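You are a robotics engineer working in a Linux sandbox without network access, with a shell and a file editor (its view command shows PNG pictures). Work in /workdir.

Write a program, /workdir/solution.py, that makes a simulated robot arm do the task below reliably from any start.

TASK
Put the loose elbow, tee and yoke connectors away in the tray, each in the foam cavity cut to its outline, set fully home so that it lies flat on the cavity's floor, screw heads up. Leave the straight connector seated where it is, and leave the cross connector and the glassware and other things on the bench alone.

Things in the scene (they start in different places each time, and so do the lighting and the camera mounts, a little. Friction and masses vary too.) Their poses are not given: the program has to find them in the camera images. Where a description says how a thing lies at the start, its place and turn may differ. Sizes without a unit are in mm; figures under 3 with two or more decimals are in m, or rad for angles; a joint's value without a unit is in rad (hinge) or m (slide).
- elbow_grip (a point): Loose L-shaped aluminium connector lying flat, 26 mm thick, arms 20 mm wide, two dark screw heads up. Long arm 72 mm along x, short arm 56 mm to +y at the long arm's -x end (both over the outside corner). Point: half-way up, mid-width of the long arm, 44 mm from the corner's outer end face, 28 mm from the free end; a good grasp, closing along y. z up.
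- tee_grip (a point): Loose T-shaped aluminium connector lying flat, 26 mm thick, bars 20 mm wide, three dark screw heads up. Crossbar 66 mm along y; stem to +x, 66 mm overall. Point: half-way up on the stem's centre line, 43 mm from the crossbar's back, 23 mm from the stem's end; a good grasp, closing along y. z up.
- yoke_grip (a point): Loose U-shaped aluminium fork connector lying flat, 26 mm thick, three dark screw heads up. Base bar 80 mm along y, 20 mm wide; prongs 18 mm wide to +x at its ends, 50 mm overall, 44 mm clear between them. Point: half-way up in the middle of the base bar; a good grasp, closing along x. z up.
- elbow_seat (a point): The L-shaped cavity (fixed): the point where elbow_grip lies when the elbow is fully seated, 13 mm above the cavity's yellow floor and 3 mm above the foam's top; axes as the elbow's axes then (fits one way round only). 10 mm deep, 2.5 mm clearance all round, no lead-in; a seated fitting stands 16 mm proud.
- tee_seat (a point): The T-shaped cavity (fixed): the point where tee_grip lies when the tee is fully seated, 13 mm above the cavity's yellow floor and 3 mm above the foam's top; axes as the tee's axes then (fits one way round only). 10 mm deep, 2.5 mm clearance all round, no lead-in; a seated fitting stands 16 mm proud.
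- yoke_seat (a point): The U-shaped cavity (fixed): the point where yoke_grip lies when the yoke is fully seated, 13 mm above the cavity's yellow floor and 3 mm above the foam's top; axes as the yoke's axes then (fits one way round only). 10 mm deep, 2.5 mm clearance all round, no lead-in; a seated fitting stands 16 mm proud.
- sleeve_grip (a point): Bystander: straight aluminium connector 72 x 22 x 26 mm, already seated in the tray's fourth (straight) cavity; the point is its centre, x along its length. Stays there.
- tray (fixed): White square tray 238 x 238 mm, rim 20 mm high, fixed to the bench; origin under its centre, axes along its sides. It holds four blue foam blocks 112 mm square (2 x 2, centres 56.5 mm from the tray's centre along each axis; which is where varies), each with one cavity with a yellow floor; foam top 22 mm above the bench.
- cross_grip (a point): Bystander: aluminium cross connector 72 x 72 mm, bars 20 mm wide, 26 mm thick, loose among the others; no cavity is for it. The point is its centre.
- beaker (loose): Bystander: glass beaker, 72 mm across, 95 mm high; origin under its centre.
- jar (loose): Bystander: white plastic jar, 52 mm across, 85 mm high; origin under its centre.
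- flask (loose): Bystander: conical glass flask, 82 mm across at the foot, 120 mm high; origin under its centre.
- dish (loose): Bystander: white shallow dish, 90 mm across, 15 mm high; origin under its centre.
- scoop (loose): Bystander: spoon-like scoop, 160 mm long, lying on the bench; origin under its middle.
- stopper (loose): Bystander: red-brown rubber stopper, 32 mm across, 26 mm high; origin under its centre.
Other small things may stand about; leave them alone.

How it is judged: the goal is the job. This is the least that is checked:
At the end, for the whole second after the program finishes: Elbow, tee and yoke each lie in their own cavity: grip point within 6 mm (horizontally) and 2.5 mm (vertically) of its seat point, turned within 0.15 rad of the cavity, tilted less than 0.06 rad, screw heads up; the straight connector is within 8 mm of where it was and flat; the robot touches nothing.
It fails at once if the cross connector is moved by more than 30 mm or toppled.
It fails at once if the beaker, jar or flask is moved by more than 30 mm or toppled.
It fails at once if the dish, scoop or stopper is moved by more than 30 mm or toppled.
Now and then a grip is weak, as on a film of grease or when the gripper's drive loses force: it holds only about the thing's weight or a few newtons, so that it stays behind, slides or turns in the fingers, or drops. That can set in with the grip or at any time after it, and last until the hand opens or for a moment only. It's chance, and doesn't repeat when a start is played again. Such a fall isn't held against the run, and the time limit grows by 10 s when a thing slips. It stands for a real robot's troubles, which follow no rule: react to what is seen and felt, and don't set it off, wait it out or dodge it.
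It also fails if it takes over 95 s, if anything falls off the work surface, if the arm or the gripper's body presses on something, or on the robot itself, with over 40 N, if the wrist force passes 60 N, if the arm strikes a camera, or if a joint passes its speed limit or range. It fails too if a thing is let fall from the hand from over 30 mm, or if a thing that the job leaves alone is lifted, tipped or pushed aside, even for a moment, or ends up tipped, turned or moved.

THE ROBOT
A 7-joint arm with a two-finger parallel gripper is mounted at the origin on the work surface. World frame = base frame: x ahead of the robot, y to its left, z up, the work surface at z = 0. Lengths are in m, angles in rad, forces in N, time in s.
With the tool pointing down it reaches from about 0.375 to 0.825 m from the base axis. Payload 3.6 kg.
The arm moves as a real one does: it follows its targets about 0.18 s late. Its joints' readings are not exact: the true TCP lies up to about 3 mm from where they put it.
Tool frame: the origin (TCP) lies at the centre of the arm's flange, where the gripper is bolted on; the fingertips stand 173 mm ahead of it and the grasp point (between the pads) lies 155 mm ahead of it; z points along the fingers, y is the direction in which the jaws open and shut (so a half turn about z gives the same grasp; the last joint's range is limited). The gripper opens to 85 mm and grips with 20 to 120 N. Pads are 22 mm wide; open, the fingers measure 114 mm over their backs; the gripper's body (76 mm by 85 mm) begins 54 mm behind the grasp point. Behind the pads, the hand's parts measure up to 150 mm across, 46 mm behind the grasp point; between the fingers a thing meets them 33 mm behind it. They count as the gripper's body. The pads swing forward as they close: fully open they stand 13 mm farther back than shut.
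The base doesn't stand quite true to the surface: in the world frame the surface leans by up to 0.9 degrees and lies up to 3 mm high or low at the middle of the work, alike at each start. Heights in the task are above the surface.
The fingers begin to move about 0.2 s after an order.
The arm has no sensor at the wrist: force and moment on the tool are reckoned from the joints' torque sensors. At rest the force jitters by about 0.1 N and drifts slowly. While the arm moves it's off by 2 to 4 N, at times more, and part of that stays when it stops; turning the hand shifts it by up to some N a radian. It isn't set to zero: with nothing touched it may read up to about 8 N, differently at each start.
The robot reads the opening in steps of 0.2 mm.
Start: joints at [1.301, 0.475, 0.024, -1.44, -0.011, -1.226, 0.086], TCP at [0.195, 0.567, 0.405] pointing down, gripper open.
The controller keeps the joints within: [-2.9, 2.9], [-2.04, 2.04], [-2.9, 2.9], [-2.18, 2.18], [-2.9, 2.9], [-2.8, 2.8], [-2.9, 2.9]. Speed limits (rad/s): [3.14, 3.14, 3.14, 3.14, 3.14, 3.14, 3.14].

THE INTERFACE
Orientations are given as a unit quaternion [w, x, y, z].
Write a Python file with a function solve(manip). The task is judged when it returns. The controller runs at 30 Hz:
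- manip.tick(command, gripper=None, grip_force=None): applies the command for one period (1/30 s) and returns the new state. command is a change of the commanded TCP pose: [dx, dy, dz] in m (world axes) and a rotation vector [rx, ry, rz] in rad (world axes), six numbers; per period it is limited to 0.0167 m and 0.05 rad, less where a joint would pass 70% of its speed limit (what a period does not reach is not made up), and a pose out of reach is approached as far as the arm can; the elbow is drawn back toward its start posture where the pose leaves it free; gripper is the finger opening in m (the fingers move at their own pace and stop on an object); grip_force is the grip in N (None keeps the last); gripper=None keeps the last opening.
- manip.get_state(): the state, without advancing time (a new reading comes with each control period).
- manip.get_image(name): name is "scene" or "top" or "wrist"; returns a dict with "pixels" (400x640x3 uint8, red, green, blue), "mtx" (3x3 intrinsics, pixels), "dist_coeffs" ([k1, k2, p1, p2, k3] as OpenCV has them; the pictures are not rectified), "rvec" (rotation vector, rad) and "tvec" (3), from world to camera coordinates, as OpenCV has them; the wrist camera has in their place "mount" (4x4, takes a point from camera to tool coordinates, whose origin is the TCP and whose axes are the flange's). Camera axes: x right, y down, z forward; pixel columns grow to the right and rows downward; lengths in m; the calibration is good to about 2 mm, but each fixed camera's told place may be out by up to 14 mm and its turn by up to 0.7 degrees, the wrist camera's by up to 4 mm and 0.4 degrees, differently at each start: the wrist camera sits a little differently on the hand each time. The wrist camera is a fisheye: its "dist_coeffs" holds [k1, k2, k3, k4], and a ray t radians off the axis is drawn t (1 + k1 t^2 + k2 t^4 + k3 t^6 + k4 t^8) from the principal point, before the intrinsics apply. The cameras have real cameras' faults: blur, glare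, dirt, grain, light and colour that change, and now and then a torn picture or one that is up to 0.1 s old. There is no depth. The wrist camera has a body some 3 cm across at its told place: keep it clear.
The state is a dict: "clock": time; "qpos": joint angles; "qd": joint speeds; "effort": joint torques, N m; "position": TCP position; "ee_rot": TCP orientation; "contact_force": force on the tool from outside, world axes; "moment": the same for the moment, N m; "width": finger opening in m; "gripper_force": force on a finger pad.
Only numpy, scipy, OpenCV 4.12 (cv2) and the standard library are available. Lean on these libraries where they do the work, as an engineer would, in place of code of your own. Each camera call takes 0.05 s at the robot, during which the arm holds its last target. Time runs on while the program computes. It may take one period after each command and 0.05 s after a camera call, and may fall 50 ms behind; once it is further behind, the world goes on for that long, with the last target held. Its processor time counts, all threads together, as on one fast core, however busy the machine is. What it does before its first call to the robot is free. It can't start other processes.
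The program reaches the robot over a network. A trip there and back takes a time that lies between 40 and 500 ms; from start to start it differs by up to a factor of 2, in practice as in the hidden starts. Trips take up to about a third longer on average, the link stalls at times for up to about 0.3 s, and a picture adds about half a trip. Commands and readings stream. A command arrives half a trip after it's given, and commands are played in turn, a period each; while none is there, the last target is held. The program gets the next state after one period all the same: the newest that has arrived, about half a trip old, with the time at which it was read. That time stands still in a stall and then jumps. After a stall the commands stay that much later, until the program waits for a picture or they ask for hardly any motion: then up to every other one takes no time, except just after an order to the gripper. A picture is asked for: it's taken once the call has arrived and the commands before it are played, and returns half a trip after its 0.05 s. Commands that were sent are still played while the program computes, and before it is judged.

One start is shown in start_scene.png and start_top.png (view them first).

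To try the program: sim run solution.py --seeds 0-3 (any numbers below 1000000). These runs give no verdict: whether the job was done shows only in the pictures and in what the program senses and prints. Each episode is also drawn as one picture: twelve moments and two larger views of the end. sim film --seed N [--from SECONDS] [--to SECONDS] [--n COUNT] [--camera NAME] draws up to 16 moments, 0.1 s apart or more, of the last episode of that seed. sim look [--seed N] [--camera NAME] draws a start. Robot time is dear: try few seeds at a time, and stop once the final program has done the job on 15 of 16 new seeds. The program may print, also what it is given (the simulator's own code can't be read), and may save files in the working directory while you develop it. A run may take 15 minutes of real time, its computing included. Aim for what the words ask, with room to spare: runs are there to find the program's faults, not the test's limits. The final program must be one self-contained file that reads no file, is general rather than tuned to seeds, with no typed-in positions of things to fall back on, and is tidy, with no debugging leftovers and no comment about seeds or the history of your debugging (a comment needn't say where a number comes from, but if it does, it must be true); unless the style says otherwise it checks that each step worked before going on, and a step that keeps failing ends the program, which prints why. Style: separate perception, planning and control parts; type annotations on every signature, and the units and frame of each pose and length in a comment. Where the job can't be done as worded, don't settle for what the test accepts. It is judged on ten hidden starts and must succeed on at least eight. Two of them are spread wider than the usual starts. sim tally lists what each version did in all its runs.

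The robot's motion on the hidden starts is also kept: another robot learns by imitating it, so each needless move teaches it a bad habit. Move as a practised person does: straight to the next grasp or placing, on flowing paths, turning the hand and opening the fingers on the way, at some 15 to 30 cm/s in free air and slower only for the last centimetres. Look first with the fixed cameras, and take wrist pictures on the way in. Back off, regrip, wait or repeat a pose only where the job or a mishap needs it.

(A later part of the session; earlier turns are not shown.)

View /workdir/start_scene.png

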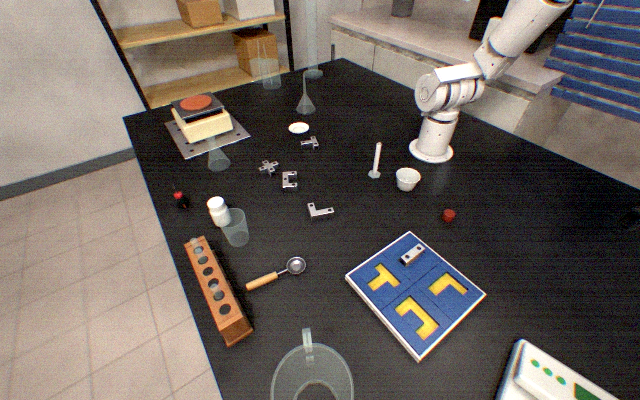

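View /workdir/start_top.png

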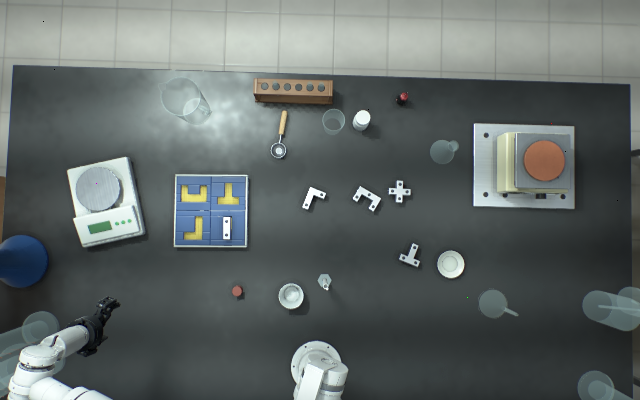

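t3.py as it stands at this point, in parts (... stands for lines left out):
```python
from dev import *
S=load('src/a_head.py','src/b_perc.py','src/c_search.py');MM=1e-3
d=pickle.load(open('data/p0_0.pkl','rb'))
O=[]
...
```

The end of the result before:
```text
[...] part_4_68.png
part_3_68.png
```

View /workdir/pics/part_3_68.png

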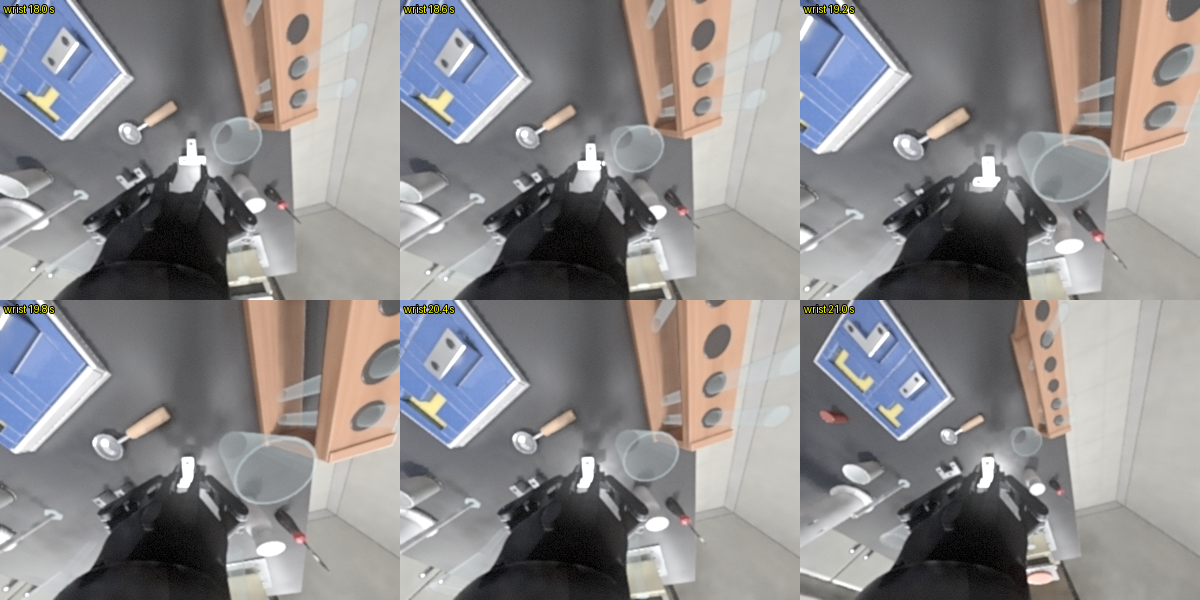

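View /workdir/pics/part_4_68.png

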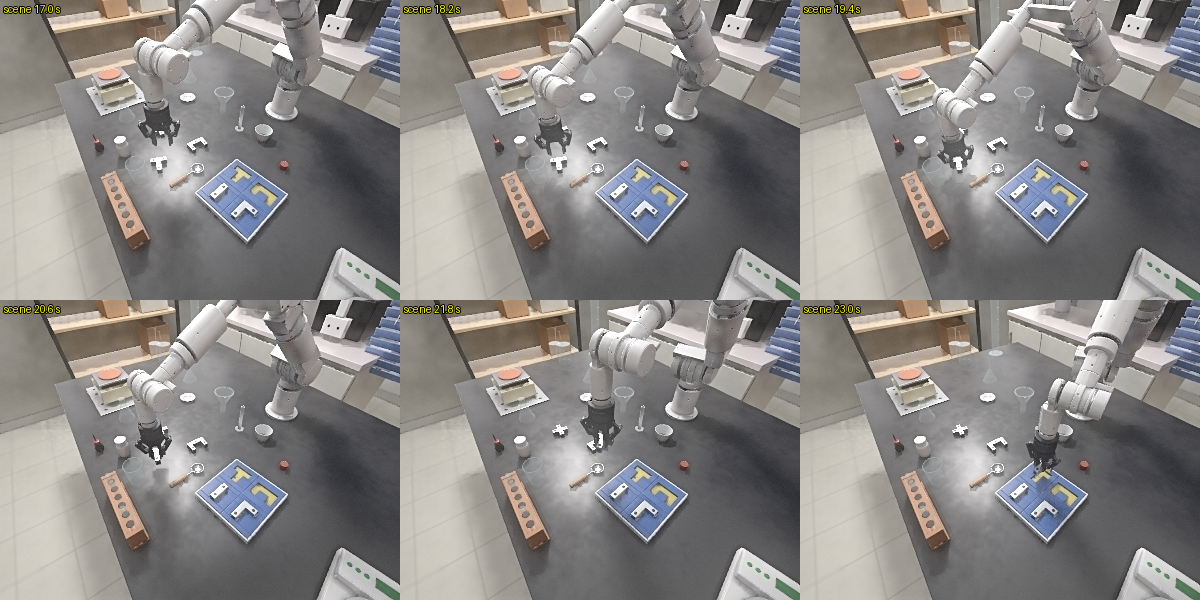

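```bash
cd /workdir; python3 - <<'E'
s=open('src/d_plan.py').read()
s=s.replace('''def lookout(hand: Array, height: float, behind: float) -> Array:
    """A hand `height` (m) higher and drawn back by `behind` (m), which brings the camera further over the spot."""''','''def drawn_back(hand: Array, height: float, behind: float) -> Array:
    """The same hand, `height` (m) higher and moved by `behind` (m) against the tool's x."""''')
s=s.replace("np.array([lookout(rest,","np.array([drawn_back(rest,")
s=s.replace('''def finger_room(''','''def lookout(hand: Array, height: float, behind: float) -> Array:
    """A hand in reach, about `height` (m) over this one and `behind` (m) it, which brings the camera over the spot."""
    look = drawn_back(hand, height, behind)
    radius = np.linalg.norm(look[:2])
    look[:2] *= np.clip(radius, *REACH) / radius
    return within_wrist_range(look)


def finger_room(''')
s=s.replace("OPENING = 0.044","REACH = (0.39, 0.81)  # m from the base axis, with a margin\nOPENING = 0.044").replace("min(0.39, np","min(REACH[0], np")
open('src/d_plan.py','w').write(s)
s=open('src/e_ctrl.py').read()
s=s.replace("within_wrist_range(look), bench","look, bench").replace("within_wrist_range(lookout(over, height, behind))","lookout(over, height, behind)")
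s=s.replace("""    approach = swoop(robot.target, raised(home, DEPTH + 0.004), max(0.7, 0.5 + 4 * travel_time(robot.target, home)), 0.6)
    if not robot.follow_unless(approach, robot.is_bumping):""","""    duration = max(0.7, 0.5 + 4 * travel_time(robot.target, home))
    if not robot.follow_unless(swoop(robot.target, raised(home, DEPTH + 0.004), duration, 0.6), robot.is_bumping):""")
s=s.replace("""        if time > 0.2 and error[2] > DEPTH - 0.002:
""","""        if time > 0.2 and error[2] > DEPTH - 0.002:  # trim out what joint friction leaves, until the walls guide it
""")
s=s.replace("""    One that stayed on the foam and slid up the pads shows several mm (m: `jaw_shift`, as in View) off both.
""","""    One that stayed on the foam and slid up the pads shows several mm off both. `jaw_shift` (m) is as in View.
""")
s=s.replace("""            robot.step(raised(robot.target, max(0.0, (robot.hand - robot.target)[2] - 0.0015)))
""","""            robot.unload(0.0015)
""")
s=s.replace('''    def back_off(self, height: float) -> None:
        """Take the load off at once, and rise by `height` (m) from where the hand is."""
        self.step(raised(self.target, float(np.clip((self.hand - self.target)[2], 0, 0.015))))
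''','''    def unload(self, lead: float) -> None:
        """Stop pressing down: bring the target up to `lead` (m) below where the hand is."""
        self.step(raised(self.target, np.clip((self.hand - self.target)[2] - lead, 0, 0.015)))

    def back_off(self, height: float) -> None:
        """Take the load off at once, and rise by `height` (m) from where the hand is."""
        self.unload(0.0)
''')
open('src/e_ctrl.py','w').write(s)
s=open('src/b_perc.py').read()
s=s.replace("""        # A cavity's yellow ends at the near lip and at the far wall's foot; the rim's outer wall is as white as its top.
""","""        # A cavity's yellow ends at the near lip and the far wall's foot; the rim's outer wall merges with its top.
""")
s=s.replace("""        world = cv2.gemm(points, guesses[:, :3].reshape(-1, 4), 1, None, 0, flags=cv2.GEMM_2_T).reshape(len(edges), -1, 3)
        sides.append(view.sample(world, edges.channel))""","""        world = cv2.gemm(points, guesses[:, :3].reshape(-1, 4), 1, None, 0, flags=cv2.GEMM_2_T)
        sides.append(view.sample(world.reshape(len(edges), -1, 3), edges.channel))""")
s=s.replace("""        jacobian = np.c_[np.c_[planes, np.cross(edges.points, planes)] / pixel[:, None], np.eye(len(KINDS))[edges.kind]]""","""        by_pose = np.c_[planes, np.cross(edges.points, planes)] / pixel[:, None]
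        jacobian = np.c_[by_pose, np.eye(len(KINDS))[edges.kind]]""")
open('src/b_perc.py','w').write(s)
E
sh build.sh; awk 'length>120{print FILENAME": "FNR}' solution.py; wc -l src/*; sed -n '1,470p' solution.py
```

```bash
cd /workdir; sed -n '470,/^# Control/p' solution.py
```

```text
  161 src/a_head.py
  242 src/b_perc.py
  287 src/c_search.py
  203 src/d_plan.py
  335 src/e_ctrl.py
 1228 total
"""Put the elbow, tee and yoke connectors into their foam cavities.

The fixed cameras give a rough layout. A wrist picture on the way down fixes each grasp;
a second one shows the held connector and the tray together, so that errors of the camera's
mount and of the arm cancel; a third, on the way out, checks that the connector is home.

Conventions: lengths in m, angles in rad, forces in N, times in s, unless a comment says mm.
A Pose is a 4x4 matrix that takes points from a thing's own frame to the world (= base)
frame, unless its comment names another frame. A connector's own frame is at its grip
point; the tray's is under its centre; z is up in both.
"""
from __future__ import annotations

import itertools
from collections import deque
from dataclasses import dataclass
from functools import cached_property
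from typing import Any, Callable, Iterable, Sequence

import cv2
import numpy as np
from scipy.spatial.transform import Rotation

Array = np.ndarray
Pose = np.ndarray
Solid = tuple[Pose, Array]  # a frame, and boxes (n, 2, 3) in it: lower and upper corners

cv2.setNumThreads(1)
MM = 1e-3


class StepFailed(Exception):
    """A step kept failing; the message says why."""


# ======================================================================================
# Geometry of the things and of the hand
# ======================================================================================

THICKNESS = 26 * MM  # of a connector
SCREW_RADIUS = 5 * MM
CLEARANCE = 2.5 * MM  # between a seated connector and its cavity's wall
FLOOR_Z, RIM_Z, FOAM_Z = 12 * MM, 20 * MM, 22 * MM  # heights in the tray frame
DEPTH = FOAM_Z - FLOOR_Z  # of a cavity
TRAY_HALF, RIM_INNER_HALF, BLOCK_CENTRE = 119 * MM, 113 * MM, 56.5 * MM  # from the tray's centre
TIP_AHEAD = 173 * MM  # fingertips, along the tool's z
PAD_HOLD = 6 * MM  # from the fingertips back to the middle of the pads' hold on a connector


def pose(position: Sequence[float], yaw: float = 0.0) -> Pose:
    """A level frame at `position` (m), turned by `yaw` (rad) about z, in its parent frame."""
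    c, s = np.cos(yaw), np.sin(yaw)
    return np.array([[c, -s, 0, position[0]], [s, c, 0, position[1]], [0, 0, 1, position[2]], [0, 0, 0, 1]])


def offsets(*axes: Sequence[float]) -> Array:
    """Poses (n, 4, 4) for every combination of x, y, z (m) and rx, ry, rz (rad) values."""
    grid = np.stack(np.meshgrid(*axes), -1).reshape(-1, 6).astype(float)
    poses = np.tile(np.eye(4), (len(grid), 1, 1))
    poses[:, :3, :3] = Rotation.from_rotvec(grid[:, 3:]).as_matrix()
    poses[:, :3, 3] = grid[:, :3]
    return poses


def span(half: float, step: float) -> Array:
    """Values `step` apart from -half to half."""
    return step * np.arange(-round(half / step), round(half / step) + 1)


def transform(frame: Pose, points: Array) -> Array:
    """Points (..., 3) in m, taken from `frame` to its parent."""
    return points @ frame[:3, :3].T + frame[:3, 3]


def yaw_of(frame: Pose) -> float:
    """Heading (rad) of a frame's x axis in its parent."""
    return float(np.arctan2(frame[1, 0], frame[0, 0]))


def tilt_of(frame: Pose) -> float:
    """Angle (rad) between a frame's z axis and its parent's."""
    return float(np.arccos(np.clip(frame[2, 2], -1, 1)))


def levelled(frame: Pose) -> Pose:
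    """A frame with its tilt taken out."""
    return pose(frame[:3, 3], yaw_of(frame))


def wrap(angle: float) -> float:
    """An angle (rad) brought into [-pi, pi)."""
    return (angle + np.pi) % (2 * np.pi) - np.pi


@dataclass(frozen=True, eq=False)
class Shape:
    """A connector seen from above, in its own frame."""

    name: str
    bars_mm: tuple[tuple[int, int, int, int], ...]  # rectangles x0, y0, x1, y1 that make it up
    outline_mm: tuple[tuple[int, int], ...]  # corners, anticlockwise
    screws_mm: tuple[tuple[float, float], ...]  # centres of the screw heads
    grasps: tuple[tuple[float, float, float], ...] = ()  # best first: x, y (mm), heading of the tool's x (rad)

    def outline(self, margin: float = 0.0) -> Array:
        """Corners (n, 2) in m, grown by `margin` (m) all round."""
        corners = np.array(self.outline_mm) * MM
        along = np.sign(np.roll(corners, -1, 0) - corners)
        outward = along[:, ::-1] * [1, -1]
        return corners + margin * (outward + np.roll(outward, 1, 0))

    @cached_property
    def corners(self) -> Array:
        """The outline's corners (n, 3) at mid-height, in m."""
        return np.pad(self.outline(), ((0, 0), (0, 1)))

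    @cached_property
    def centre(self) -> Array:
        """Middle (3,) of the bounding box, in m."""
        return (self.corners.min(0) + self.corners.max(0)) / 2

    @cached_property
    def boxes(self) -> Array:
        """The body as boxes (n, 2, 3), in m."""
        bars = np.array(self.bars_mm).reshape(-1, 2, 2) * MM
        return np.concatenate([bars, np.tile([[-THICKNESS / 2], [THICKNESS / 2]], (len(bars), 1, 1))], -1)


ELBOW = Shape("elbow", ((-44, -10, 28, 10), (-44, 10, -24, 46)),
              ((-44, -10), (28, -10), (28, 10), (-24, 10), (-24, 46), (-44, 46)),
              ((15, 0), (-34, 34)), ((0, 0, 0), (14, 0, 0), (-34, 32, np.pi / 2)))
TEE = Shape("tee", ((-43, -33, -23, 33), (-23, -10, 23, 10)),
            ((-43, -33), (-23, -33), (-23, -10), (23, -10), (23, 10), (-23, 10), (-23, 33), (-43, 33)),
            ((12, 0), (-33, 21), (-33, -21)), ((0, 0, 0), (-33, 29, np.pi / 2), (-33, -29, np.pi / 2)))
YOKE = Shape("yoke", ((-10, -40, 10, 40), (10, -40, 40, -22), (10, 22, 40, 40)),
             ((-10, -40), (40, -40), (40, -22), (10, -22), (10, 22), (40, 22), (40, 40), (-10, 40)),
             ((0, 0), (27, 31), (27, -31)), ((0, 0, np.pi / 2), (29, 31, 0), (29, -31, 0)))
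CROSS = Shape("cross", ((-36, -10, 36, 10), (-10, -36, 10, 36)),
              ((-36, -10), (-10, -10), (-10, -36), (10, -36), (10, -10), (36, -10),
               (36, 10), (10, 10), (10, 36), (-10, 36), (-10, 10), (-36, 10)),
              ((24, 0), (-24, 0), (0, 24), (0, -24)))
STRAIGHT = Shape("straight connector", ((-36, -11, 36, 11),),
                 ((-36, -11), (36, -11), (36, 11), (-36, 11)), ((22, 0), (-22, 0)))
LOOSE = (ELBOW, TEE, YOKE)


def heavy_side(shape: Shape, in_hand: Pose) -> float:
    """Which way along the tool's x (-1, 0 or 1) a connector held at `in_hand` (tool frame) overhangs."""
    overhang = transform(in_hand, shape.centre)[0]
    return float(np.sign(overhang)) if abs(overhang) > 4 * MM else 0.0


def hand_boxes(opening: float) -> Array:
    """Boxes (n, 2, 3) in the tool frame (m) that cover the hand at `opening` (m)."""
    inner = opening / 2
    one_side = np.array([[[-0.010, inner + 0.001, 0.115], [0.010, inner + 0.012, 0.170]],
                         [[-0.012, inner, 0.060], [0.012, inner + 0.045, 0.128]],
                         [[-0.012, 0.0, 0.0], [0.012, 0.060, 0.100]]])
    return np.concatenate([one_side, np.sort(one_side * [1, -1, 1], axis=1)])


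# ======================================================================================
# Perception
# ======================================================================================

BRIGHT, YELLOW = 0, 1  # picture channels that edges are looked for in


@dataclass
class View:
    """One picture and the camera that took it."""

    pixels: Array  # RGB
    intrinsics: Array  # px
    distortion: Array  # four terms for a fisheye, five otherwise
    camera: Pose
    tool: Pose | None = None  # wrist pictures only
    opening: float = 0.0  # m, between the fingers
    jaw_shift: float = 0.0  # m along the tool's y: where the fingers' middle shows, by the mount's error

    @property
    def eye(self) -> Array:
        """The camera's position (m, world)."""
        return self.camera[:3, 3]

    @property
    def hand(self) -> list[Solid]:
        """What the hand hides in this picture."""
        return [] if self.tool is None else [(self.tool @ pose([0, self.jaw_shift, 0]), hand_boxes(self.opening))]

    @cached_property
    def channels(self) -> tuple[Array, Array]:
        """Whiteness (low for blue and yellow), and yellowness against blue (which holds up in shadow)."""
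        red, green, blue = cv2.split(cv2.GaussianBlur(self.pixels.astype(np.float32) / 255, (0, 0), 0.7))
        warm = (red + green) / 2
        return np.minimum(warm, blue), 0.5 * (warm - blue) / (warm + blue + 0.15)

    def project(self, points: Array) -> Array:
        """Pixel coordinates (..., 2) of points (..., 3) in m, world."""
        local = cv2.transform(points.reshape(-1, 1, 3), np.linalg.inv(self.camera)[:3])[:, 0]
        local[:, 2] = np.maximum(local[:, 2], 1e-4)
        if self.tool is None:
            uv = cv2.projectPoints(local, np.zeros(3), np.zeros(3), self.intrinsics, self.distortion)[0]
        else:
            uv = cv2.fisheye.distortPoints((local[:, :2] / local[:, 2:])[None], self.intrinsics, self.distortion)
        return uv.reshape(*points.shape[:-1], 2).astype(np.float32)

    def sample(self, points: Array, channel: Array) -> Array:
        """Values (n, k) at points (n, k, 3) in m, world; row i is read from `channel[i]`."""
        uv = self.project(points)
        values = np.empty(uv.shape[:2], np.float32)
        for c in np.unique(channel):
            values[channel == c] = cv2.remap(self.channels[c], uv[channel == c], None, cv2.INTER_LINEAR,
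                                             borderMode=cv2.BORDER_REPLICATE)
        return values

    def flatten(self, image: Array, grid: Pose, size: tuple[int, int]) -> Array:
        """`image` redrawn on a plane; `grid` takes (column, row, 0) of the result to the world."""
        to_grid = np.linalg.inv((np.linalg.inv(self.camera) @ grid)[:3, [0, 1, 3]])
        make_map = cv2.initUndistortRectifyMap if self.tool is None else cv2.fisheye.initUndistortRectifyMap
        maps = make_map(self.intrinsics, self.distortion, to_grid, np.eye(3), size, cv2.CV_32FC1)
        return cv2.remap(image, *maps, cv2.INTER_LINEAR, borderMode=cv2.BORDER_REPLICATE)

    def sees(self, points: Array, solids: Iterable[Solid]) -> Array:
        """Which of the points (n, 3) in m, world, are in the picture and not behind `solids`."""
        uv = self.project(points)
        height, width = self.pixels.shape[:2]
        seen = (uv > 4).all(1) & (uv < [width - 5, height - 5]).all(1)
        if self.tool is not None:  # the rim of the fisheye's circle is dark and smeared
            seen &= np.linalg.norm(uv - self.intrinsics[:2, 2], axis=1) < 1.2 * self.intrinsics[0, 0]
        for frame, boxes in solids:
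            to_local = np.linalg.inv(frame)
            eye = transform(to_local, self.eye)
            crossings = (boxes - eye) / (transform(to_local, points) - eye + 1e-12)[:, None, None]
            enter, leave = crossings.min(2).max(-1), crossings.max(2).min(-1)
            seen &= ~((enter < leave) & (enter < 1) & (leave > 0)).any(1)
        return seen


# ---------------------------------------------------------------- fitting a model's edges

OUTLINE, SCREW, RIM_OUTER, RIM_INNER, CAVITY_LIP, CAVITY_FOOT = KINDS = range(6)
BLOOM_SIGMA = (0.5, 0.5, 0.2, 0.2, 0.2, 0.5)  # px, by kind


@dataclass
class Edges:
    """Samples along a thing's edges, in its own frame."""

    points: Array  # (n, 3) m
    normals: Array  # (n, 3) level, towards the side where the channel is lower
    kind: Array  # (n,) one of the kinds above; blur and glare displace edges of a kind alike

    def __getitem__(self, keep: Any) -> Edges:
        return Edges(*(column[keep] for column in vars(self).values()))

    def __add__(self, other: Edges) -> Edges:
        return Edges(*map(np.concatenate, zip(vars(self).values(), vars(other).values())))

    def __len__(self) -> int:
        return len(self.points)

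    @property
    def channel(self) -> Array:
        """The picture channel (n,) in which each sample is looked for."""
        return np.where(self.kind >= CAVITY_LIP, YELLOW, BRIGHT)

    def visible(self, view: View, frame: Pose, solids: Sequence[Solid]) -> Edges:
        """The samples that show in `view` with the thing at `frame`."""
        facing = ((transform(np.linalg.inv(frame), view.eye) - self.points) * self.normals).sum(1) > 0
        # A cavity's yellow ends at the near lip and the far wall's foot; the rim's outer wall merges with its top.
        seen = ~np.where(facing, np.isin(self.kind, (CAVITY_FOOT, RIM_OUTER)), self.kind == CAVITY_LIP)
        for side in (-1.5 * MM, 1.5 * MM):
            seen &= view.sees(transform(frame, self.points + side * self.normals), solids)
        return self[seen]


def make_edges(points: Array, normals: Array, z: float, kind: int) -> Edges:
    """Edges from level points and normals (n, 2) at height z; m, in the thing's frame."""
    n = len(points)
    return Edges(np.c_[points, np.full(n, z)], np.c_[normals, np.zeros(n)], np.full(n, kind))


def along_polygon(corners: Array, step: float) -> tuple[Array, Array]:
    """Points about `step` (m) apart on a polygon (m), clear of its corners, and normals to their right."""
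    points, normals = [], []
    for start, end in zip(corners, np.roll(corners, -1, 0)):
        length = np.linalg.norm(end - start)
        direction = (end - start) / length
        for distance in np.linspace(2.5 * MM, length - 2.5 * MM, int(length / step)):
            points.append(start + distance * direction)
            normals.append([direction[1], -direction[0]])
    return np.array(points), np.array(normals)


def connector_edges(shape: Shape) -> Edges:
    """The outline of a connector's top face and of its screw heads."""
    edges = make_edges(*along_polygon(shape.outline(), 2 * MM), THICKNESS / 2, OUTLINE)
    turn = np.linspace(0, 2 * np.pi, 14, endpoint=False)
    ring = np.c_[np.cos(turn), np.sin(turn)]
    for screw in np.array(shape.screws_mm) * MM:
        edges += make_edges(screw + SCREW_RADIUS * ring, -ring, THICKNESS / 2 + 0.5 * MM, SCREW)
    return edges


def tray_edges(empty_seats: dict[Shape, Pose]) -> Edges:
    """Both sides of the tray's rim and the yellow floors at `empty_seats` (tray frame)."""
    square = np.array([[-1, -1], [1, -1], [1, 1], [-1, 1]])
    edges = make_edges(*along_polygon(square * (TRAY_HALF - 0.5 * MM), 6 * MM), RIM_Z, RIM_OUTER)  # rounded off
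    edges += make_edges(*along_polygon(square[::-1] * RIM_INNER_HALF, 6 * MM), RIM_Z, RIM_INNER)
    for shape, seat in empty_seats.items():
        outline = along_polygon(shape.outline(CLEARANCE) @ seat[:2, :2].T + seat[:2, 3], 3 * MM)
        edges += make_edges(*outline, FOAM_Z, CAVITY_LIP)
        edges += make_edges(*outline, FLOOR_Z + 2.5 * MM, CAVITY_FOOT)  # yellow bleeds up the dark wall
    return edges


EDGES = {shape: connector_edges(shape) for shape in (*LOOSE, CROSS, STRAIGHT)}


@dataclass
class Fit:
    """Where a thing was found."""

    frame: Pose
    support: float  # share of the visible edge samples that were found where the fit puts them


def best_guess(view: View, edges: Edges, guesses: Array) -> Pose:
    """The one of `guesses` (k, 4, 4, world) under which the edges have the most contrast."""
    edges = edges[::max(1, len(edges) // 70)]
    sides = []
    for side in (-1.5 * MM, 1.5 * MM):
        points = np.c_[edges.points + side * edges.normals, np.ones(len(edges))]
        world = cv2.gemm(points, guesses[:, :3].reshape(-1, 4), 1, None, 0, flags=cv2.GEMM_2_T)
        sides.append(view.sample(world.reshape(len(edges), -1, 3), edges.channel))
    return guesses[np.tanh((sides[0] - sides[1]) / 0.12).sum(0).argmax()]


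def find_steps(view: View, edges: Edges, frame: Pose, reach: float) -> tuple[Array, Array]:
    """For each sample, how far (m) along its normal the picture steps down, and whether it clearly does."""
    shifts = np.linspace(-reach, reach, 21)
    spacing = shifts[1] - shifts[0]
    profiles = view.sample(transform(frame, edges.points[:, None] + shifts[:, None] * edges.normals[:, None]),
                           edges.channel)
    drops = profiles[:, :-4] - profiles[:, 4:]
    peak = (drops * np.exp(-0.5 * (shifts[2:-2] / reach) ** 2)).argmax(1)
    inner = np.clip(peak, 1, drops.shape[1] - 2)
    before, at, after = (drops[np.arange(len(edges)), inner + k] for k in (-1, 0, 1))
    between = np.clip(0.5 * (before - after) / np.minimum(before - 2 * at + after, -1e-6), -1, 1)
    return shifts[inner + 2] + between * spacing, (peak == inner) & (at > 0.015)


def washed_out(view: View, edges: Edges, frame: Pose) -> Array:
    """Which samples lie in glare, white on both sides."""
    sides = edges.points[:, None] + [[-2 * MM], [2 * MM]] * edges.normals[:, None]
    return view.sample(transform(frame, sides), np.full(len(edges), BRIGHT)).min(1) > 0.88


def fit_edges(view: View, model: Edges, expected: Pose, sigma: Sequence[float],
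              search: Array | None = None, solids: Sequence[Solid] = ()) -> Fit:
    """Fit a thing's pose to its edges in the picture.

    `expected` (world) and `sigma` (x, y, z in m and rx, ry, rz in rad, along the thing's own
    axes) are the prior; `search` holds offsets from `expected` to try first; `solids` hide edges.
    """
    solids = [*solids, *view.hand]
    frame = expected
    edges = model.visible(view, frame, solids)
    if search is not None and len(edges) >= 12:
        frame = best_guess(view, edges, expected @ search)
        edges = model.visible(view, frame, solids)
    if len(edges) < 12:
        return Fit(expected, 0.0)

    pixel = np.linalg.norm(transform(frame, edges.points) - view.eye, axis=1) / view.intrinsics[0, 0]  # m per px
    noise = 0.7  # px, allowing for neighbouring samples erring alike
    stiffness = np.diag(1 / np.r_[sigma, BLOOM_SIGMA] ** 2)
    bloom = np.zeros(len(KINDS))  # px: how far each kind of edge seems pushed out
    tangents = np.cross([0, 0, 1], edges.normals)
    for reach, tolerance in ((6.0, 2.5), (4.5, 1.5), (3.5, 1.0), (3.5, 0.8)):  # px
        shift, found = find_steps(view, edges, frame, reach * float(np.median(pixel)))
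        # Each step found puts its sample on a plane through the camera.
        to_eye = transform(np.linalg.inv(frame), view.eye) - edges.points
        planes = np.cross(tangents, to_eye - shift[:, None] * edges.normals)
        planes /= np.linalg.norm(planes, axis=1, keepdims=True)
        wanted = (planes * to_eye).sum(1) / pixel
        by_pose = np.c_[planes, np.cross(edges.points, planes)] / pixel[:, None]
        jacobian = np.c_[by_pose, np.eye(len(KINDS))[edges.kind]]
        so_far = np.linalg.inv(expected) @ frame
        prior = -np.r_[so_far[:3, 3], Rotation.from_matrix(so_far[:3, :3]).as_rotvec(), np.zeros(len(KINDS))]
        step = np.r_[np.zeros(6), bloom]
        for _ in range(5):
            weights = found / (1 + ((wanted - jacobian @ step) / tolerance) ** 2) ** 2 / noise ** 2
            information = jacobian.T @ (weights[:, None] * jacobian) + stiffness
            step = np.linalg.solve(information, jacobian.T @ (weights * wanted) + stiffness @ prior)
        frame, bloom = frame @ offsets(*step[:6, None])[0], step[6:]
    agrees = found & (np.abs(wanted - jacobian @ step) < 1.0)
    excused = ~agrees & washed_out(view, edges, frame)
    support = agrees.sum() / max(len(edges) - excused.sum(), 0.6 * len(edges))
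    return Fit(frame, float(support))


# ---------------------------------------------------------------- searching a wide area

FOAM = Shape("foam", (), ((-112, -112), (112, -112), (112, 112), (-112, 112)), ())
WORK_AREA = ((0.56, 0.0), (0.36, 0.64))  # m, world: centre and half sizes of a box round the arm's reach


@dataclass
class Match:
    """A place where a picture looks like a shape."""

    frame: Pose  # on the plane that was searched
    score: float  # normalised correlation


def plane_grid(centre: Sequence[float], half: Sequence[float], z: float, cell: float) -> tuple[Pose, tuple[int, int]]:
    """A level grid (m, world) with square cells, as `View.flatten` takes it, and its size in cells."""
    grid = pose([centre[0] - half[0], centre[1] - half[1], z]) @ np.diag([cell, cell, 1, 1])
    return grid, (int(2 * half[0] / cell) + 1, int(2 * half[1] / cell) + 1)


def stencil(shape: Shape, yaw: float, cell: float, grow: float) -> tuple[Array, Array, Array]:
    """A shape grown by `grow` (m) and turned by `yaw` (rad), drawn on cells of size `cell` (m).

    Returns the drawing, a mask with a border round it, and the cell at which the shape's origin lies.
    """
    fine = 4
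    turn = pose([0, 0, 0], yaw)[:2, :2].T
    border = shape.outline(grow + 2.5 * cell) @ turn / cell
    origin = -np.floor(border.min(0))
    size = (np.ceil(border.max(0)) + origin + 1).astype(int)

    def on_canvas(points: Array) -> Array:
        return np.round((points @ turn / cell + origin + 0.5) * fine - 0.5).astype(np.int32)

    body, mask = np.zeros((2, size[1] * fine, size[0] * fine), np.float32)
    cv2.fillPoly(body, [on_canvas(shape.outline(grow))], 1)
    cv2.fillPoly(mask, [on_canvas(shape.outline(grow + 2.5 * cell))], 1)
    for screw in shape.screws_mm if grow == 0 else ():
        cv2.circle(body, on_canvas(np.array(screw) * MM).tolist(), round(fine * SCREW_RADIUS / cell), 0.3, -1)
    body, mask = (cv2.resize(a, size.tolist(), interpolation=cv2.INTER_AREA) for a in (body, mask))
    return cv2.GaussianBlur(body, (0, 0), 0.6), (mask > 0.5).astype(np.uint8), origin


def match_shape(view: View, image: Array, shape: Shape, grid: tuple[Pose, tuple[int, int]], yaws: Array,
                count: int = 1, grow: float = 0.0) -> list[Match]:
    """The `count` best separate places on `grid` where `image` shows the shape, bright, at one of `yaws` (rad)."""
    flat = view.flatten(image, *grid)
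    cell = grid[0][0, 0]
    scores = np.full((len(yaws), *flat.shape), -1, np.float32)
    for layer, yaw in zip(scores, yaws):
        body, mask, origin = stencil(shape, yaw, cell, grow)
        score = cv2.matchTemplate(flat, body, cv2.TM_CCOEFF_NORMED, mask=mask)
        column, row = origin.astype(int)
        layer[row:row + score.shape[0], column:column + score.shape[1]] = np.nan_to_num(score, posinf=0, neginf=0)
    best = scores.max(0)
    matches = []
    for _ in range(count):
        _, score, _, (column, row) = cv2.minMaxLoc(best)
        position = transform(grid[0], np.array([column, row, 0]))
        matches.append(Match(pose(position, yaws[scores[:, row, column].argmax()]), score))
        cv2.circle(best, (column, row), round(0.025 / cell), -1, -1)
    return matches


def find_connector(view: View, shape: Shape, centre: Sequence[float], half: Sequence[float],
                   z: float) -> list[Match]:
    """Likely grip-point frames, best first, of a connector whose grip point is at height z in a box (m, world)."""
```

```text
    """Likely grip-point frames, best first, of a connector whose grip point is at height z in a box (m, world)."""
    image = view.channels[BRIGHT]
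    top = z + THICKNESS / 2
    yaws = np.radians(np.arange(0, 90 if shape is CROSS else 360, 15))
    matches = []
    for rough in match_shape(view, image, shape, plane_grid(centre, half, top, 6 * MM), yaws, 6):
        middle = transform(rough.frame, shape.centre)
        fine, = match_shape(view, image, shape, plane_grid(middle, (0.07, 0.07), top, 2.5 * MM),
                            yaw_of(rough.frame) + span(0.14, 0.07))
        fine.frame[2, 3] = z
        matches.append(fine)
    return sorted(matches, key=lambda match: -match.score)


def find_connectors(view: View, tray: Pose) -> dict[Shape, Match]:
    """The loose connectors and the cross on the bench, each in a place of its own."""
    shapes = (*LOOSE, CROSS)
    candidates = []
    for shape in shapes:
        found = [m for m in find_connector(view, shape, *WORK_AREA, THICKNESS / 2) if not over_tray(tray, m.frame)]
        candidates.append(found + [Match(pose([0, 0, 0]), 0.0)])

    def merit(choice: Sequence[Match]) -> float:
        middles = [transform(m.frame, s.centre) for s, m in zip(shapes, choice) if m.score > 0]
        clash = any(np.linalg.norm(a - b) < 0.045 for a, b in itertools.combinations(middles, 2))
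        return -np.inf if clash else sum(m.score for m in choice)

    return dict(zip(shapes, max(itertools.product(*(c[:3] + c[-1:] for c in candidates)), key=merit)))


def over_tray(tray: Pose, frame: Pose) -> bool:
    """Whether the origin of `frame` lies over the tray."""
    return bool(np.abs((np.linalg.inv(tray) @ frame)[:2, 3]).max() < TRAY_HALF)


def find_tray(view: View) -> tuple[Pose, dict[Shape, Pose], float]:
    """The tray's pose, each connector's seat in the tray frame, and the worst cavity's match score."""
    yellow = view.channels[YELLOW]
    grid = plane_grid(*WORK_AREA, FOAM_Z, 8 * MM)
    blueness = np.clip(np.median(view.flatten(yellow, *grid)) - yellow, 0, 0.08)
    foam = cv2.morphologyEx(blueness, cv2.MORPH_CLOSE, cv2.getStructuringElement(cv2.MORPH_ELLIPSE, (17, 17)))
    tray = match_shape(view, foam, FOAM, grid, np.radians(np.arange(-45, 45, 5)))[0].frame @ pose([0, 0, -FOAM_Z])
    blocks = [np.array([x, y, FLOOR_Z + THICKNESS / 2]) for x in (-BLOCK_CENTRE, BLOCK_CENTRE)
              for y in (-BLOCK_CENTRE, BLOCK_CENTRE)]
    matches = {(shape, i): match_shape(view, yellow, shape,
                                       plane_grid(transform(tray, block), (0.08, 0.08), FOAM_Z - 5 * MM, 3 * MM),
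                                       yaw_of(tray) + np.arange(4) * np.pi / 2, grow=CLEARANCE)[0]
               for shape in LOOSE for i, block in enumerate(blocks)}
    order = max(itertools.permutations(range(4), 3), key=lambda p: sum(matches[k].score for k in zip(LOOSE, p)))
    seats = {shape: pose(blocks[i], yaw_of(matches[shape, i].frame) - yaw_of(tray)) @ pose(-shape.centre)
             for shape, i in zip(LOOSE, order)}
    search = offsets(span(0.009, 0.003), span(0.009, 0.003), [0], [0], [0], span(0.06, 0.03))
    tray = fit_edges(view, tray_edges(seats), tray, (0.01, 0.01, 1e-4, 1e-4, 1e-4, 0.1), search).frame
    return tray, seats, min(matches[k].score for k in zip(LOOSE, order))


def find_clutter(view: View, tray: Pose, connectors: dict[Shape, Pose]) -> Array:
    """Points (n, 2) in m, world, on the outlines of all else that stands on the bench, seen from above."""
    cell = 5 * MM
    grid, size = plane_grid(*WORK_AREA, 0.03, cell)
    flat = cv2.convertScaleAbs(view.flatten(view.channels[BRIGHT], grid, size), alpha=255)
    flat = cv2.GaussianBlur(flat, (0, 0), 0.8)
    lighter = flat.astype(int) - cv2.medianBlur(flat, 31)  # than the bench round it, which shadows are not
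    slope = cv2.magnitude(cv2.Sobel(flat, cv2.CV_32F, 1, 0), cv2.Sobel(flat, cv2.CV_32F, 0, 1))
    busy = ((lighter > 7) & (slope > max(25, 3 * np.median(slope)))).astype(np.uint8)
    for shape, frame in [(FOAM, tray), *connectors.items()]:
        corners = shape.outline(0.025 if shape is FOAM else 0.018)
        cells = transform(np.linalg.inv(grid) @ frame, np.c_[corners, np.zeros(len(corners))])
        cv2.fillPoly(busy, [np.round(cells[:, :2]).astype(np.int32)], 0)
    _, labels, stats, _ = cv2.connectedComponentsWithStats(busy)
    rows, columns = np.nonzero((busy > 0) & (stats[labels, cv2.CC_STAT_AREA] >= 15))
    return transform(grid, np.c_[columns, rows, np.zeros(len(rows))])[:, :2]


# ---------------------------------------------------------------- what is known of the bench

GOOD_MATCH, FAIR_MATCH = 0.72, 0.56  # correlation
GOOD_SUPPORT, FAIR_SUPPORT = 0.7, 0.58  # for a thing in full view, and for one partly behind the hand


@dataclass
class Bench:
    """The present belief about where things are."""

    tray: Pose
    seats: dict[Shape, Pose]  # tray frame
    lying: dict[Shape, Pose]  # the connectors that are not in a cavity, the cross among them
    clutter: Array  # (n, 2) m, world
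    registered: bool = False  # whether the survey has been lined up with the wrist camera

    @property
    def to_do(self) -> list[Shape]:
        """The connectors still to be put away."""
        return [shape for shape in LOOSE if shape in self.lying]

    def seat(self, shape: Shape) -> Pose:
        """Where a connector's grip point belongs."""
        return self.tray @ self.seats[shape]

    def connectors(self, but: Shape) -> dict[Shape, Pose]:
        """Where all the other connectors are, seated or not."""
        spare_block = -sum(transform(seat, shape.centre) for shape, seat in self.seats.items())[:2]
        straight = pose([*spare_block, FLOOR_Z + THICKNESS / 2], yaw_of(self.seats[ELBOW]))
        frames = {STRAIGHT: self.tray @ straight, **{shape: self.seat(shape) for shape in LOOSE}, **self.lying}
        return {shape: frame for shape, frame in frames.items() if shape is not but}

    def solids(self, but: Shape) -> list[Solid]:
        """The bodies of all the other connectors."""
        return [(frame, shape.boxes) for shape, frame in self.connectors(but).items()]

    def sighted(self, shape: Shape, frame: Pose) -> None:
        """Record where the wrist camera sees a connector; the first time, shift the whole survey to agree."""
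        if not self.registered:
            shift = pose(frame[:3, 3] - self.lying[shape][:3, 3])
            self.lying = {other: shift @ place for other, place in self.lying.items()}
            self.tray, self.clutter, self.registered = shift @ self.tray, self.clutter + shift[:2, 3], True
        self.lying[shape] = frame


def survey(views: Iterable[View]) -> Bench:
    """Find the tray and the connectors; the first view is from above, the rest are taken only if needed."""
    bench, overview = None, None
    for view in views:
        overview = overview or view
        tray, seats, score = find_tray(view)
        if score > FAIR_MATCH:
            bench = bench or Bench(tray, seats, {}, np.empty((0, 2)))
        elif bench:
            tray = bench.tray
        else:
            continue
        align = pose(bench.tray[:3, 3] - tray[:3, 3])
        for shape, match in find_connectors(view, tray).items():
            if match.score > GOOD_MATCH:
                bench.lying.setdefault(shape, align @ match.frame)
        if len(bench.to_do) == len(LOOSE):
            bench.clutter = find_clutter(overview, bench.tray, bench.lying)
            return bench
    missing = ", ".join(shape.name for shape in LOOSE if shape not in bench.lying) if bench else "tray"
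    raise StepFailed(f"the fixed cameras do not show the {missing}")


def locate_lying(view: View, shape: Shape, guess: Pose) -> Fit:
    """A connector that lies as at `guess`, but up to some 3 cm from there."""
    search = offsets(span(0.036, 0.003), span(0.036, 0.003), [0], [0], [0], span(0.08, 0.08))
    expected, tilt = (levelled(guess), 0.015) if tilt_of(guess) < 0.08 else (guess, 0.1)
    return fit_edges(view, EDGES[shape], expected, (0.03, 0.03, 0.008, tilt, tilt, 0.2), search)


def locate_level(view: View, shape: Shape, expected: Pose) -> Fit:
    """A connector within a few mm of `expected`, whose height and tilt are known."""
    search = offsets(span(0.006, 0.002), span(0.006, 0.002), [0], [0], [0], [0])
    return fit_edges(view, EDGES[shape], expected, (0.004, 0.004, 0.001, 0.008, 0.008, 0.02), search)


def locate_held(view: View, shape: Shape, in_hand: Pose, may_have_slipped: bool) -> Fit:
    """The connector between the fingers, expected at `in_hand` (tool frame); the result is in the world frame.

    The pads fix its roll and yaw. A slip lets it slide and its heavy end swing down; little of that shows
    between the fingers, so it is only looked for when there is a reason to.
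    """
    pads = pose([0, 0, TIP_AHEAD - PAD_HOLD])
    nudges = offsets(span(0.004, 0.002), span(0.006, 0.002), [0], [0], [0], [0])
    to_own_axes = np.abs(in_hand[:3, :3]).round()

    def fit(swing: float, looseness: float) -> Fit:
        """Fit from a swing (rad) about the pads, with the slide and swing `looseness` times less sure."""
        start = pads @ offsets([0], [0], [0], [0], [swing], [0])[0] @ np.linalg.inv(pads) @ in_hand
        sigma = np.array([[0.002, 0.004, 0.001 * looseness], [0.008, 0.025 * looseness, 0.02]]) @ to_own_axes
        return fit_edges(view, EDGES[shape], view.tool @ start, sigma.ravel(), np.linalg.inv(start) @ nudges @ start)

    view.jaw_shift = float((np.linalg.inv(view.tool) @ fit(0, 1).frame)[1, 3] - in_hand[1, 3])
    fits = [fit(0, 1)]
    if may_have_slipped or fits[0].support < GOOD_SUPPORT:
        fits += [fit(swing, 2) for swing in np.unique(-heavy_side(shape, in_hand) * np.array([0.08, 0.16, 0.24]))]
    return max(fits, key=lambda f: f.support)


def locate_tray(view: View, bench: Bench, solids: Sequence[Solid]) -> Fit:
    """The tray, partly hidden by `solids`."""
    model = tray_edges({shape: bench.seats[shape] for shape in bench.to_do})
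    search = offsets(span(0.021, 0.003), span(0.021, 0.003), span(0.006, 0.006), [0], [0], span(0.025, 0.025))
    return fit_edges(view, model, bench.tray, (0.02, 0.02, 0.008, 0.01, 0.01, 0.05), search, solids)


def locate_stray(view: View, bench: Bench, shape: Shape, near: Array, reach: float) -> Pose | None:
    """A connector that lies screw heads up, flat or not, within `reach` (m) of `near` (m, world), if it shows."""
    others = [transform(frame, other.centre) for other, frame in bench.connectors(shape).items()]
    nudges, tilts = span(0.006, 0.003), span(0.3, 0.15)
    search = offsets(nudges, nudges, span(0.006, 0.006), tilts, tilts, [0])
    matches = [match for height in (0.0, FLOOR_Z + 5 * MM)
               for match in find_connector(view, shape, near, (reach, reach), bench.tray[2, 3] + height + THICKNESS / 2)
               if np.linalg.norm((others - transform(match.frame, shape.centre))[:, :2], axis=1).min() > 0.02]
    fits = []
    for match in [*sorted(matches, key=lambda match: -match.score)[:3], Match(bench.seat(shape), FAIR_MATCH)]:
        tipped = fit_edges(view, EDGES[shape], match.frame, (0.02, 0.02, 0.015, 0.2, 0.2, 0.2), search)
        fit = fit_edges(view, EDGES[shape], levelled(tipped.frame), (0.02, 0.02, 0.015, 0.015, 0.015, 0.2))
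        if tilt_of(tipped.frame) > 0.14 or tipped.support > fit.support + 0.06:
            fit = tipped
        if fit.support > GOOD_SUPPORT and match.score >= FAIR_MATCH and screws_show(view, shape, fit.frame):
            fits.append((fit.support + match.score, fit.frame))
    return max(fits, key=lambda pair: pair[0])[1] if fits else None


def screws_show(view: View, shape: Shape, frame: Pose) -> bool:
    """Whether the screw heads are seen where they should be on a connector at `frame`."""
    edges = EDGES[shape].visible(view, frame, view.hand)
    screws = edges[(edges.kind == SCREW) & ~washed_out(view, edges, frame)] if len(edges) else edges
    if not len(screws):
        return False
    outside, inside = view.sample(transform(frame, screws.points[:, None] + [[-2.5 * MM], [2.5 * MM]]
                                            * screws.normals[:, None]), screws.channel).T
    return bool(np.mean(inside < 0.9 * outside) > 0.6)


def is_seated(shape: Shape, frame: Pose, seat: Pose) -> bool:
    """Whether a connector seen whole at `frame` is beyond doubt down in the cavity at `seat`."""
    astray = transform(np.linalg.inv(seat) @ frame, shape.corners) - shape.corners
    return bool(np.abs(astray[:, :2]).max() < CLEARANCE + 0.3 * MM and astray[:, 2].max() < DEPTH / 2)


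# ======================================================================================
# Planning
# ======================================================================================
# A "hand" is a 6-vector in the world frame: x, y, z of the point between the fingertips (m),
# the heading of the tool's x axis (rad, not wrapped), and the tool's lean from straight
# down as a rotation vector about x and y (rad). A path is one hand per control period.

PERIOD = 1 / 30
TRAVEL_SPEED, LIFT_SPEED = 0.30, 0.20  # m/s at most
TURN_SPEED = 1.35  # rad/s at most
WRIST_RANGE = 2.9  # rad: heading of the tool either side of the direction from the base
REACH = (0.39, 0.81)  # m from the base axis, with a margin
OPENING = 0.044  # m between the fingers, round a 20 mm bar
GRASP_DEPTH = 0.001  # m, fingertips below a connector's mid-height
CARRY_Z = 0.088  # m, fingertips: a held connector passes well over those that are seated
LOOK_ABOVE_GRASP, LOOK_BEHIND_GRASP = 0.060, 0.025  # m: from there the fingers hide little of the connector
LOOK_ABOVE_SEAT = 0.040  # m: even a connector that has swung down in the fingers clears the foam
CLUTTER_Z = 0.15  # m, fingertips: lower than this, glassware is in the way
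DOWN = np.diag([1.0, -1.0, -1.0, 1.0])  # turns a z-up frame into a tool frame that points down


def tool_pose(hand: Array) -> Pose:
    """The TCP frame of a hand."""
    frame = pose(hand[:3], hand[3]) @ DOWN
    frame[:3, :3] = Rotation.from_rotvec([*hand[4:], 0]).as_matrix() @ frame[:3, :3]
    return frame @ pose([0, 0, -TIP_AHEAD])


def hand_of(tool: Pose, near_heading: float) -> Array:
    """The hand of a TCP frame, with its heading within a half turn of `near_heading` (rad)."""
    lean = Rotation.align_vectors(tool[:3, 2], [0, 0, -1])[0]
    heading = yaw_of(lean.inv().as_matrix() @ tool[:3, :3])
    return np.r_[transform(tool, np.array([0, 0, TIP_AHEAD])), near_heading + wrap(heading - near_heading),
                 lean.as_rotvec()[:2]]


def raised(hand: Array, height: float) -> Array:
    """The same hand, `height` (m) higher."""
    return hand + [0, 0, height, 0, 0, 0]


def drawn_back(hand: Array, height: float, behind: float) -> Array:
    """The same hand, `height` (m) higher and moved by `behind` (m) against the tool's x."""
    return hand + [-behind * np.cos(hand[3]), -behind * np.sin(hand[3]), height, 0, 0, 0]


def grips(shape: Shape) -> list[Pose]:
    """The connector's frame in the tool frame for each way of holding it, best first, two per grasp."""
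    return [pose([0, 0, TIP_AHEAD]) @ DOWN @ np.linalg.inv(pose([x * MM, y * MM, -GRASP_DEPTH], heading + flip))
            for x, y, heading in shape.grasps for flip in (0, np.pi)]


def bearing(position: Array) -> float:
    """Direction (rad) from the base to a position (m, world)."""
    return float(np.arctan2(position[1], position[0]))


def hand_for(frame: Pose, in_hand: Pose, near_heading: float | None = None) -> Array:
    """The hand that has a connector at `frame` when it holds it at `in_hand` (tool frame).

    A lean too small to matter is left out. The heading is the one the last joint allows,
    unless `near_heading` (rad) is given.
    """
    hand = hand_of(frame @ np.linalg.inv(in_hand), bearing(frame[:3, 3]) if near_heading is None else near_heading)
    if np.linalg.norm(hand[4:]) < 0.08:
        hand[4:] = 0
    return hand


def ease(share: Array, ramp: float = 0.5) -> Array:
    """Progress 0..1 against the share of time gone; speed swells and fades over `ramp` of the time each."""
    def swell(u: Array) -> Array:
        u = np.clip(u, 0, None)
        rising = np.minimum(u, ramp)
        return (rising - ramp / np.pi * np.sin(np.pi * rising / ramp)) / 2 + u - rising

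    share = np.clip(share, 0, 1)
    return (swell(share) - swell(share - 1 + ramp)) / (1 - ramp)


def timing(least: float) -> tuple[float, float]:
    """Duration (s) and ramp share of a smooth move that would take `least` (s) at full speed."""
    ramp_time = min(0.55, 0.15 + 0.6 * np.sqrt(least))
    duration = max(least + ramp_time, 2 * ramp_time)
    return duration, ramp_time / duration


def travel_time(start: Array, goal: Array) -> float:
    """Time (s) that the level part of a move between two hands takes at full speed."""
    return max(np.linalg.norm((goal - start)[:2]) / TRAVEL_SPEED, np.linalg.norm((goal - start)[3:]) / TURN_SPEED)


def clock(duration: float) -> Array:
    """The ends (s) of the control periods that cover `duration` (s), as a column."""
    return PERIOD * np.arange(1, np.ceil(duration / PERIOD) + 1)[:, None]


def arch(start: Array, goal: Array, top: float, bow: float) -> Array:
    """One flowing path: up to height `top` (m), across with a sideways `bow` (m), and straight down at the end."""
    top = max(top, start[2], goal[2])
    rise, fall = top - start[2], top - goal[2]
    up, across, down = (timing(t) for t in (rise / LIFT_SPEED, travel_time(start, goal), fall / LIFT_SPEED))
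    times = clock(up[0])[:, 0]
    set_off = PERIOD * np.sum(rise * (1 - ease(times / up[0], up[1])) > 0.04)
    end = max(set_off + across[0] + 0.25, up[0] + down[0] if rise > 0.005 else down[0])
    t = clock(end)
    progress = ease((t - set_off) / across[0], across[1])
    path = start + (goal - start) * progress
    chord = (goal - start)[:2]
    path[:, :2] += 4 * progress * (1 - progress) * bow * chord[::-1] * [-1, 1] / (np.linalg.norm(chord) + 1e-9)
    path[:, 2:3] = start[2] + rise * ease(t / up[0], up[1]) - fall * ease((t - end) / down[0] + 1, down[1])
    return path


def route(start: Array, goal: Array, clutter: Array, height: float = CARRY_Z) -> Array:
    """The most direct arch of `height` (m) that stays in reach and keeps off the clutter, or else one over it."""
    def room(hands: Array) -> Array:
        gaps = np.linalg.norm(hands[:, None, :2] - clutter, axis=2).min(1, initial=np.inf)
        return np.where(hands[:, 2] < CLUTTER_Z, gaps, np.inf)

    ends = np.array([start, goal])
    room_needed = min(0.075, room(ends).min() - 0.008)
    radius_needed = min(REACH[0], np.linalg.norm(ends[:, :2], axis=1).min() - 0.002)
    for top in (height, CLUTTER_Z + 0.025):
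        for bow in (0.0, 0.025, -0.025, 0.05, -0.05, 0.08, -0.08):
            path = arch(start, goal, top, bow)
            probes = path[::3]
            if np.linalg.norm(probes[:, :2], axis=1).min() >= radius_needed and room(probes).min() >= room_needed:
                return path
    return arch(start, goal, CLUTTER_Z + 0.025, 0.0)


def swoop(start: Array, goal: Array, duration: float, level_share: float) -> Array:
    """A short path of `duration` (s) whose level part is over after `level_share` of the time."""
    t = clock(duration) / duration
    path = start + (goal - start) * ease(t / level_share)
    path[:, 2:3] = start[2] + (goal[2] - start[2]) * ease(t)
    return path


def within_wrist_range(hand: Array) -> Array:
    """The hand with its heading limited to what the last joint reaches."""
    limited = hand.copy()
    limited[3] = np.clip(hand[3], bearing(hand) - WRIST_RANGE, bearing(hand) + WRIST_RANGE)
    return limited


def lookout(hand: Array, height: float, behind: float) -> Array:
    """A hand in reach, about `height` (m) over this one and `behind` (m) it, which brings the camera over the spot."""
    look = drawn_back(hand, height, behind)
    radius = np.linalg.norm(look[:2])
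    look[:2] *= np.clip(radius, *REACH) / radius
    return within_wrist_range(look)


def finger_room(hand: Array, bench: Bench, shape: Shape) -> float:
    """The gap (m) between the open fingers of a hand at `shape` and whatever else reaches up to them."""
    tops = [(frame @ pose([0, 0, THICKNESS / 2]), other.outline()) for other, frame in bench.connectors(shape).items()]
    tops.append((bench.tray @ pose([0, 0, FOAM_Z - 5 * MM]), FOAM.outline(TRAY_HALF - RIM_INNER_HALF)))
    points = [bench.clutter]
    for frame, corners in tops:
        if frame[2, 3] > hand[2]:
            points.append(along_polygon(corners, 4 * MM)[0] @ frame[:2, :2].T + frame[:2, 3])
    local = np.abs((np.vstack(points) - hand[:2]) @ pose([0, 0, 0], hand[3])[:2, :2])
    return float((local - [0.011, OPENING / 2 + 0.008]).max(1).min(initial=np.inf))


def next_job(hand: Array, bench: Bench, shapes: Sequence[Shape]) -> tuple[Shape, Pose]:
    """Which of `shapes` to fetch next, and its frame in the tool frame: the start of the quickest tour."""
    options = {}
    for shape in shapes:
        jobs = []
        for rank, in_hand in enumerate(grips(shape)):
            pick, place = hand_for(bench.lying[shape], in_hand), hand_for(bench.seat(shape), in_hand)
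            strain = [abs(h - within_wrist_range(h))[3] for h in (pick, place)]
            squeeze = max(0.0, 0.006 - finger_room(pick, bench, shape))
            cost = travel_time(pick, place) + 6 * (rank > 1) + 20 * strain[0] + 200 * strain[1] + 1500 * squeeze  # s
            jobs.append((cost, pick, place, shape, in_hand))
        options[shape] = sorted(jobs, key=lambda job: job[0])[:2]

    def duration(tour: Sequence[tuple]) -> float:
        starts = [hand, *(place for _, _, place, _, _ in tour)]
        return sum(travel_time(start, pick) + cost for start, (cost, pick, *_) in zip(starts, tour))

    tours = (tour for order in itertools.permutations(shapes) for tour in itertools.product(*map(options.get, order)))
    return min(tours, key=duration)[0][3:]


def laying_arc(rest: Array, in_hand: Pose, shape: Shape, slide: float) -> Array:
    """A path that lays flat a connector that has swung down between the pads and slid by `slide` (m).

    It circles the spot where the heavy end's lower edge belongs when the hand is at `rest` and holds the
    connector at `in_hand` (tool frame), and it starts right above that spot.
    """
    side = heavy_side(shape, in_hand)
    heavy_end = (side * transform(in_hand, shape.corners)[:, 0]).max()  # m from the pads
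    pivot_height = THICKNESS / 2 + PAD_HOLD
    radius = np.hypot(heavy_end, pivot_height) + slide
    angles = abs(side) * np.arccos(min(1.0, pivot_height / radius)) * ease(clock(2.2)[:, 0] / 2.2, 0.3)
    return np.array([drawn_back(rest, radius * np.cos(a) - pivot_height, side * (radius * np.sin(a) - heavy_end))
                     for a in angles])


# ======================================================================================
# Control
```

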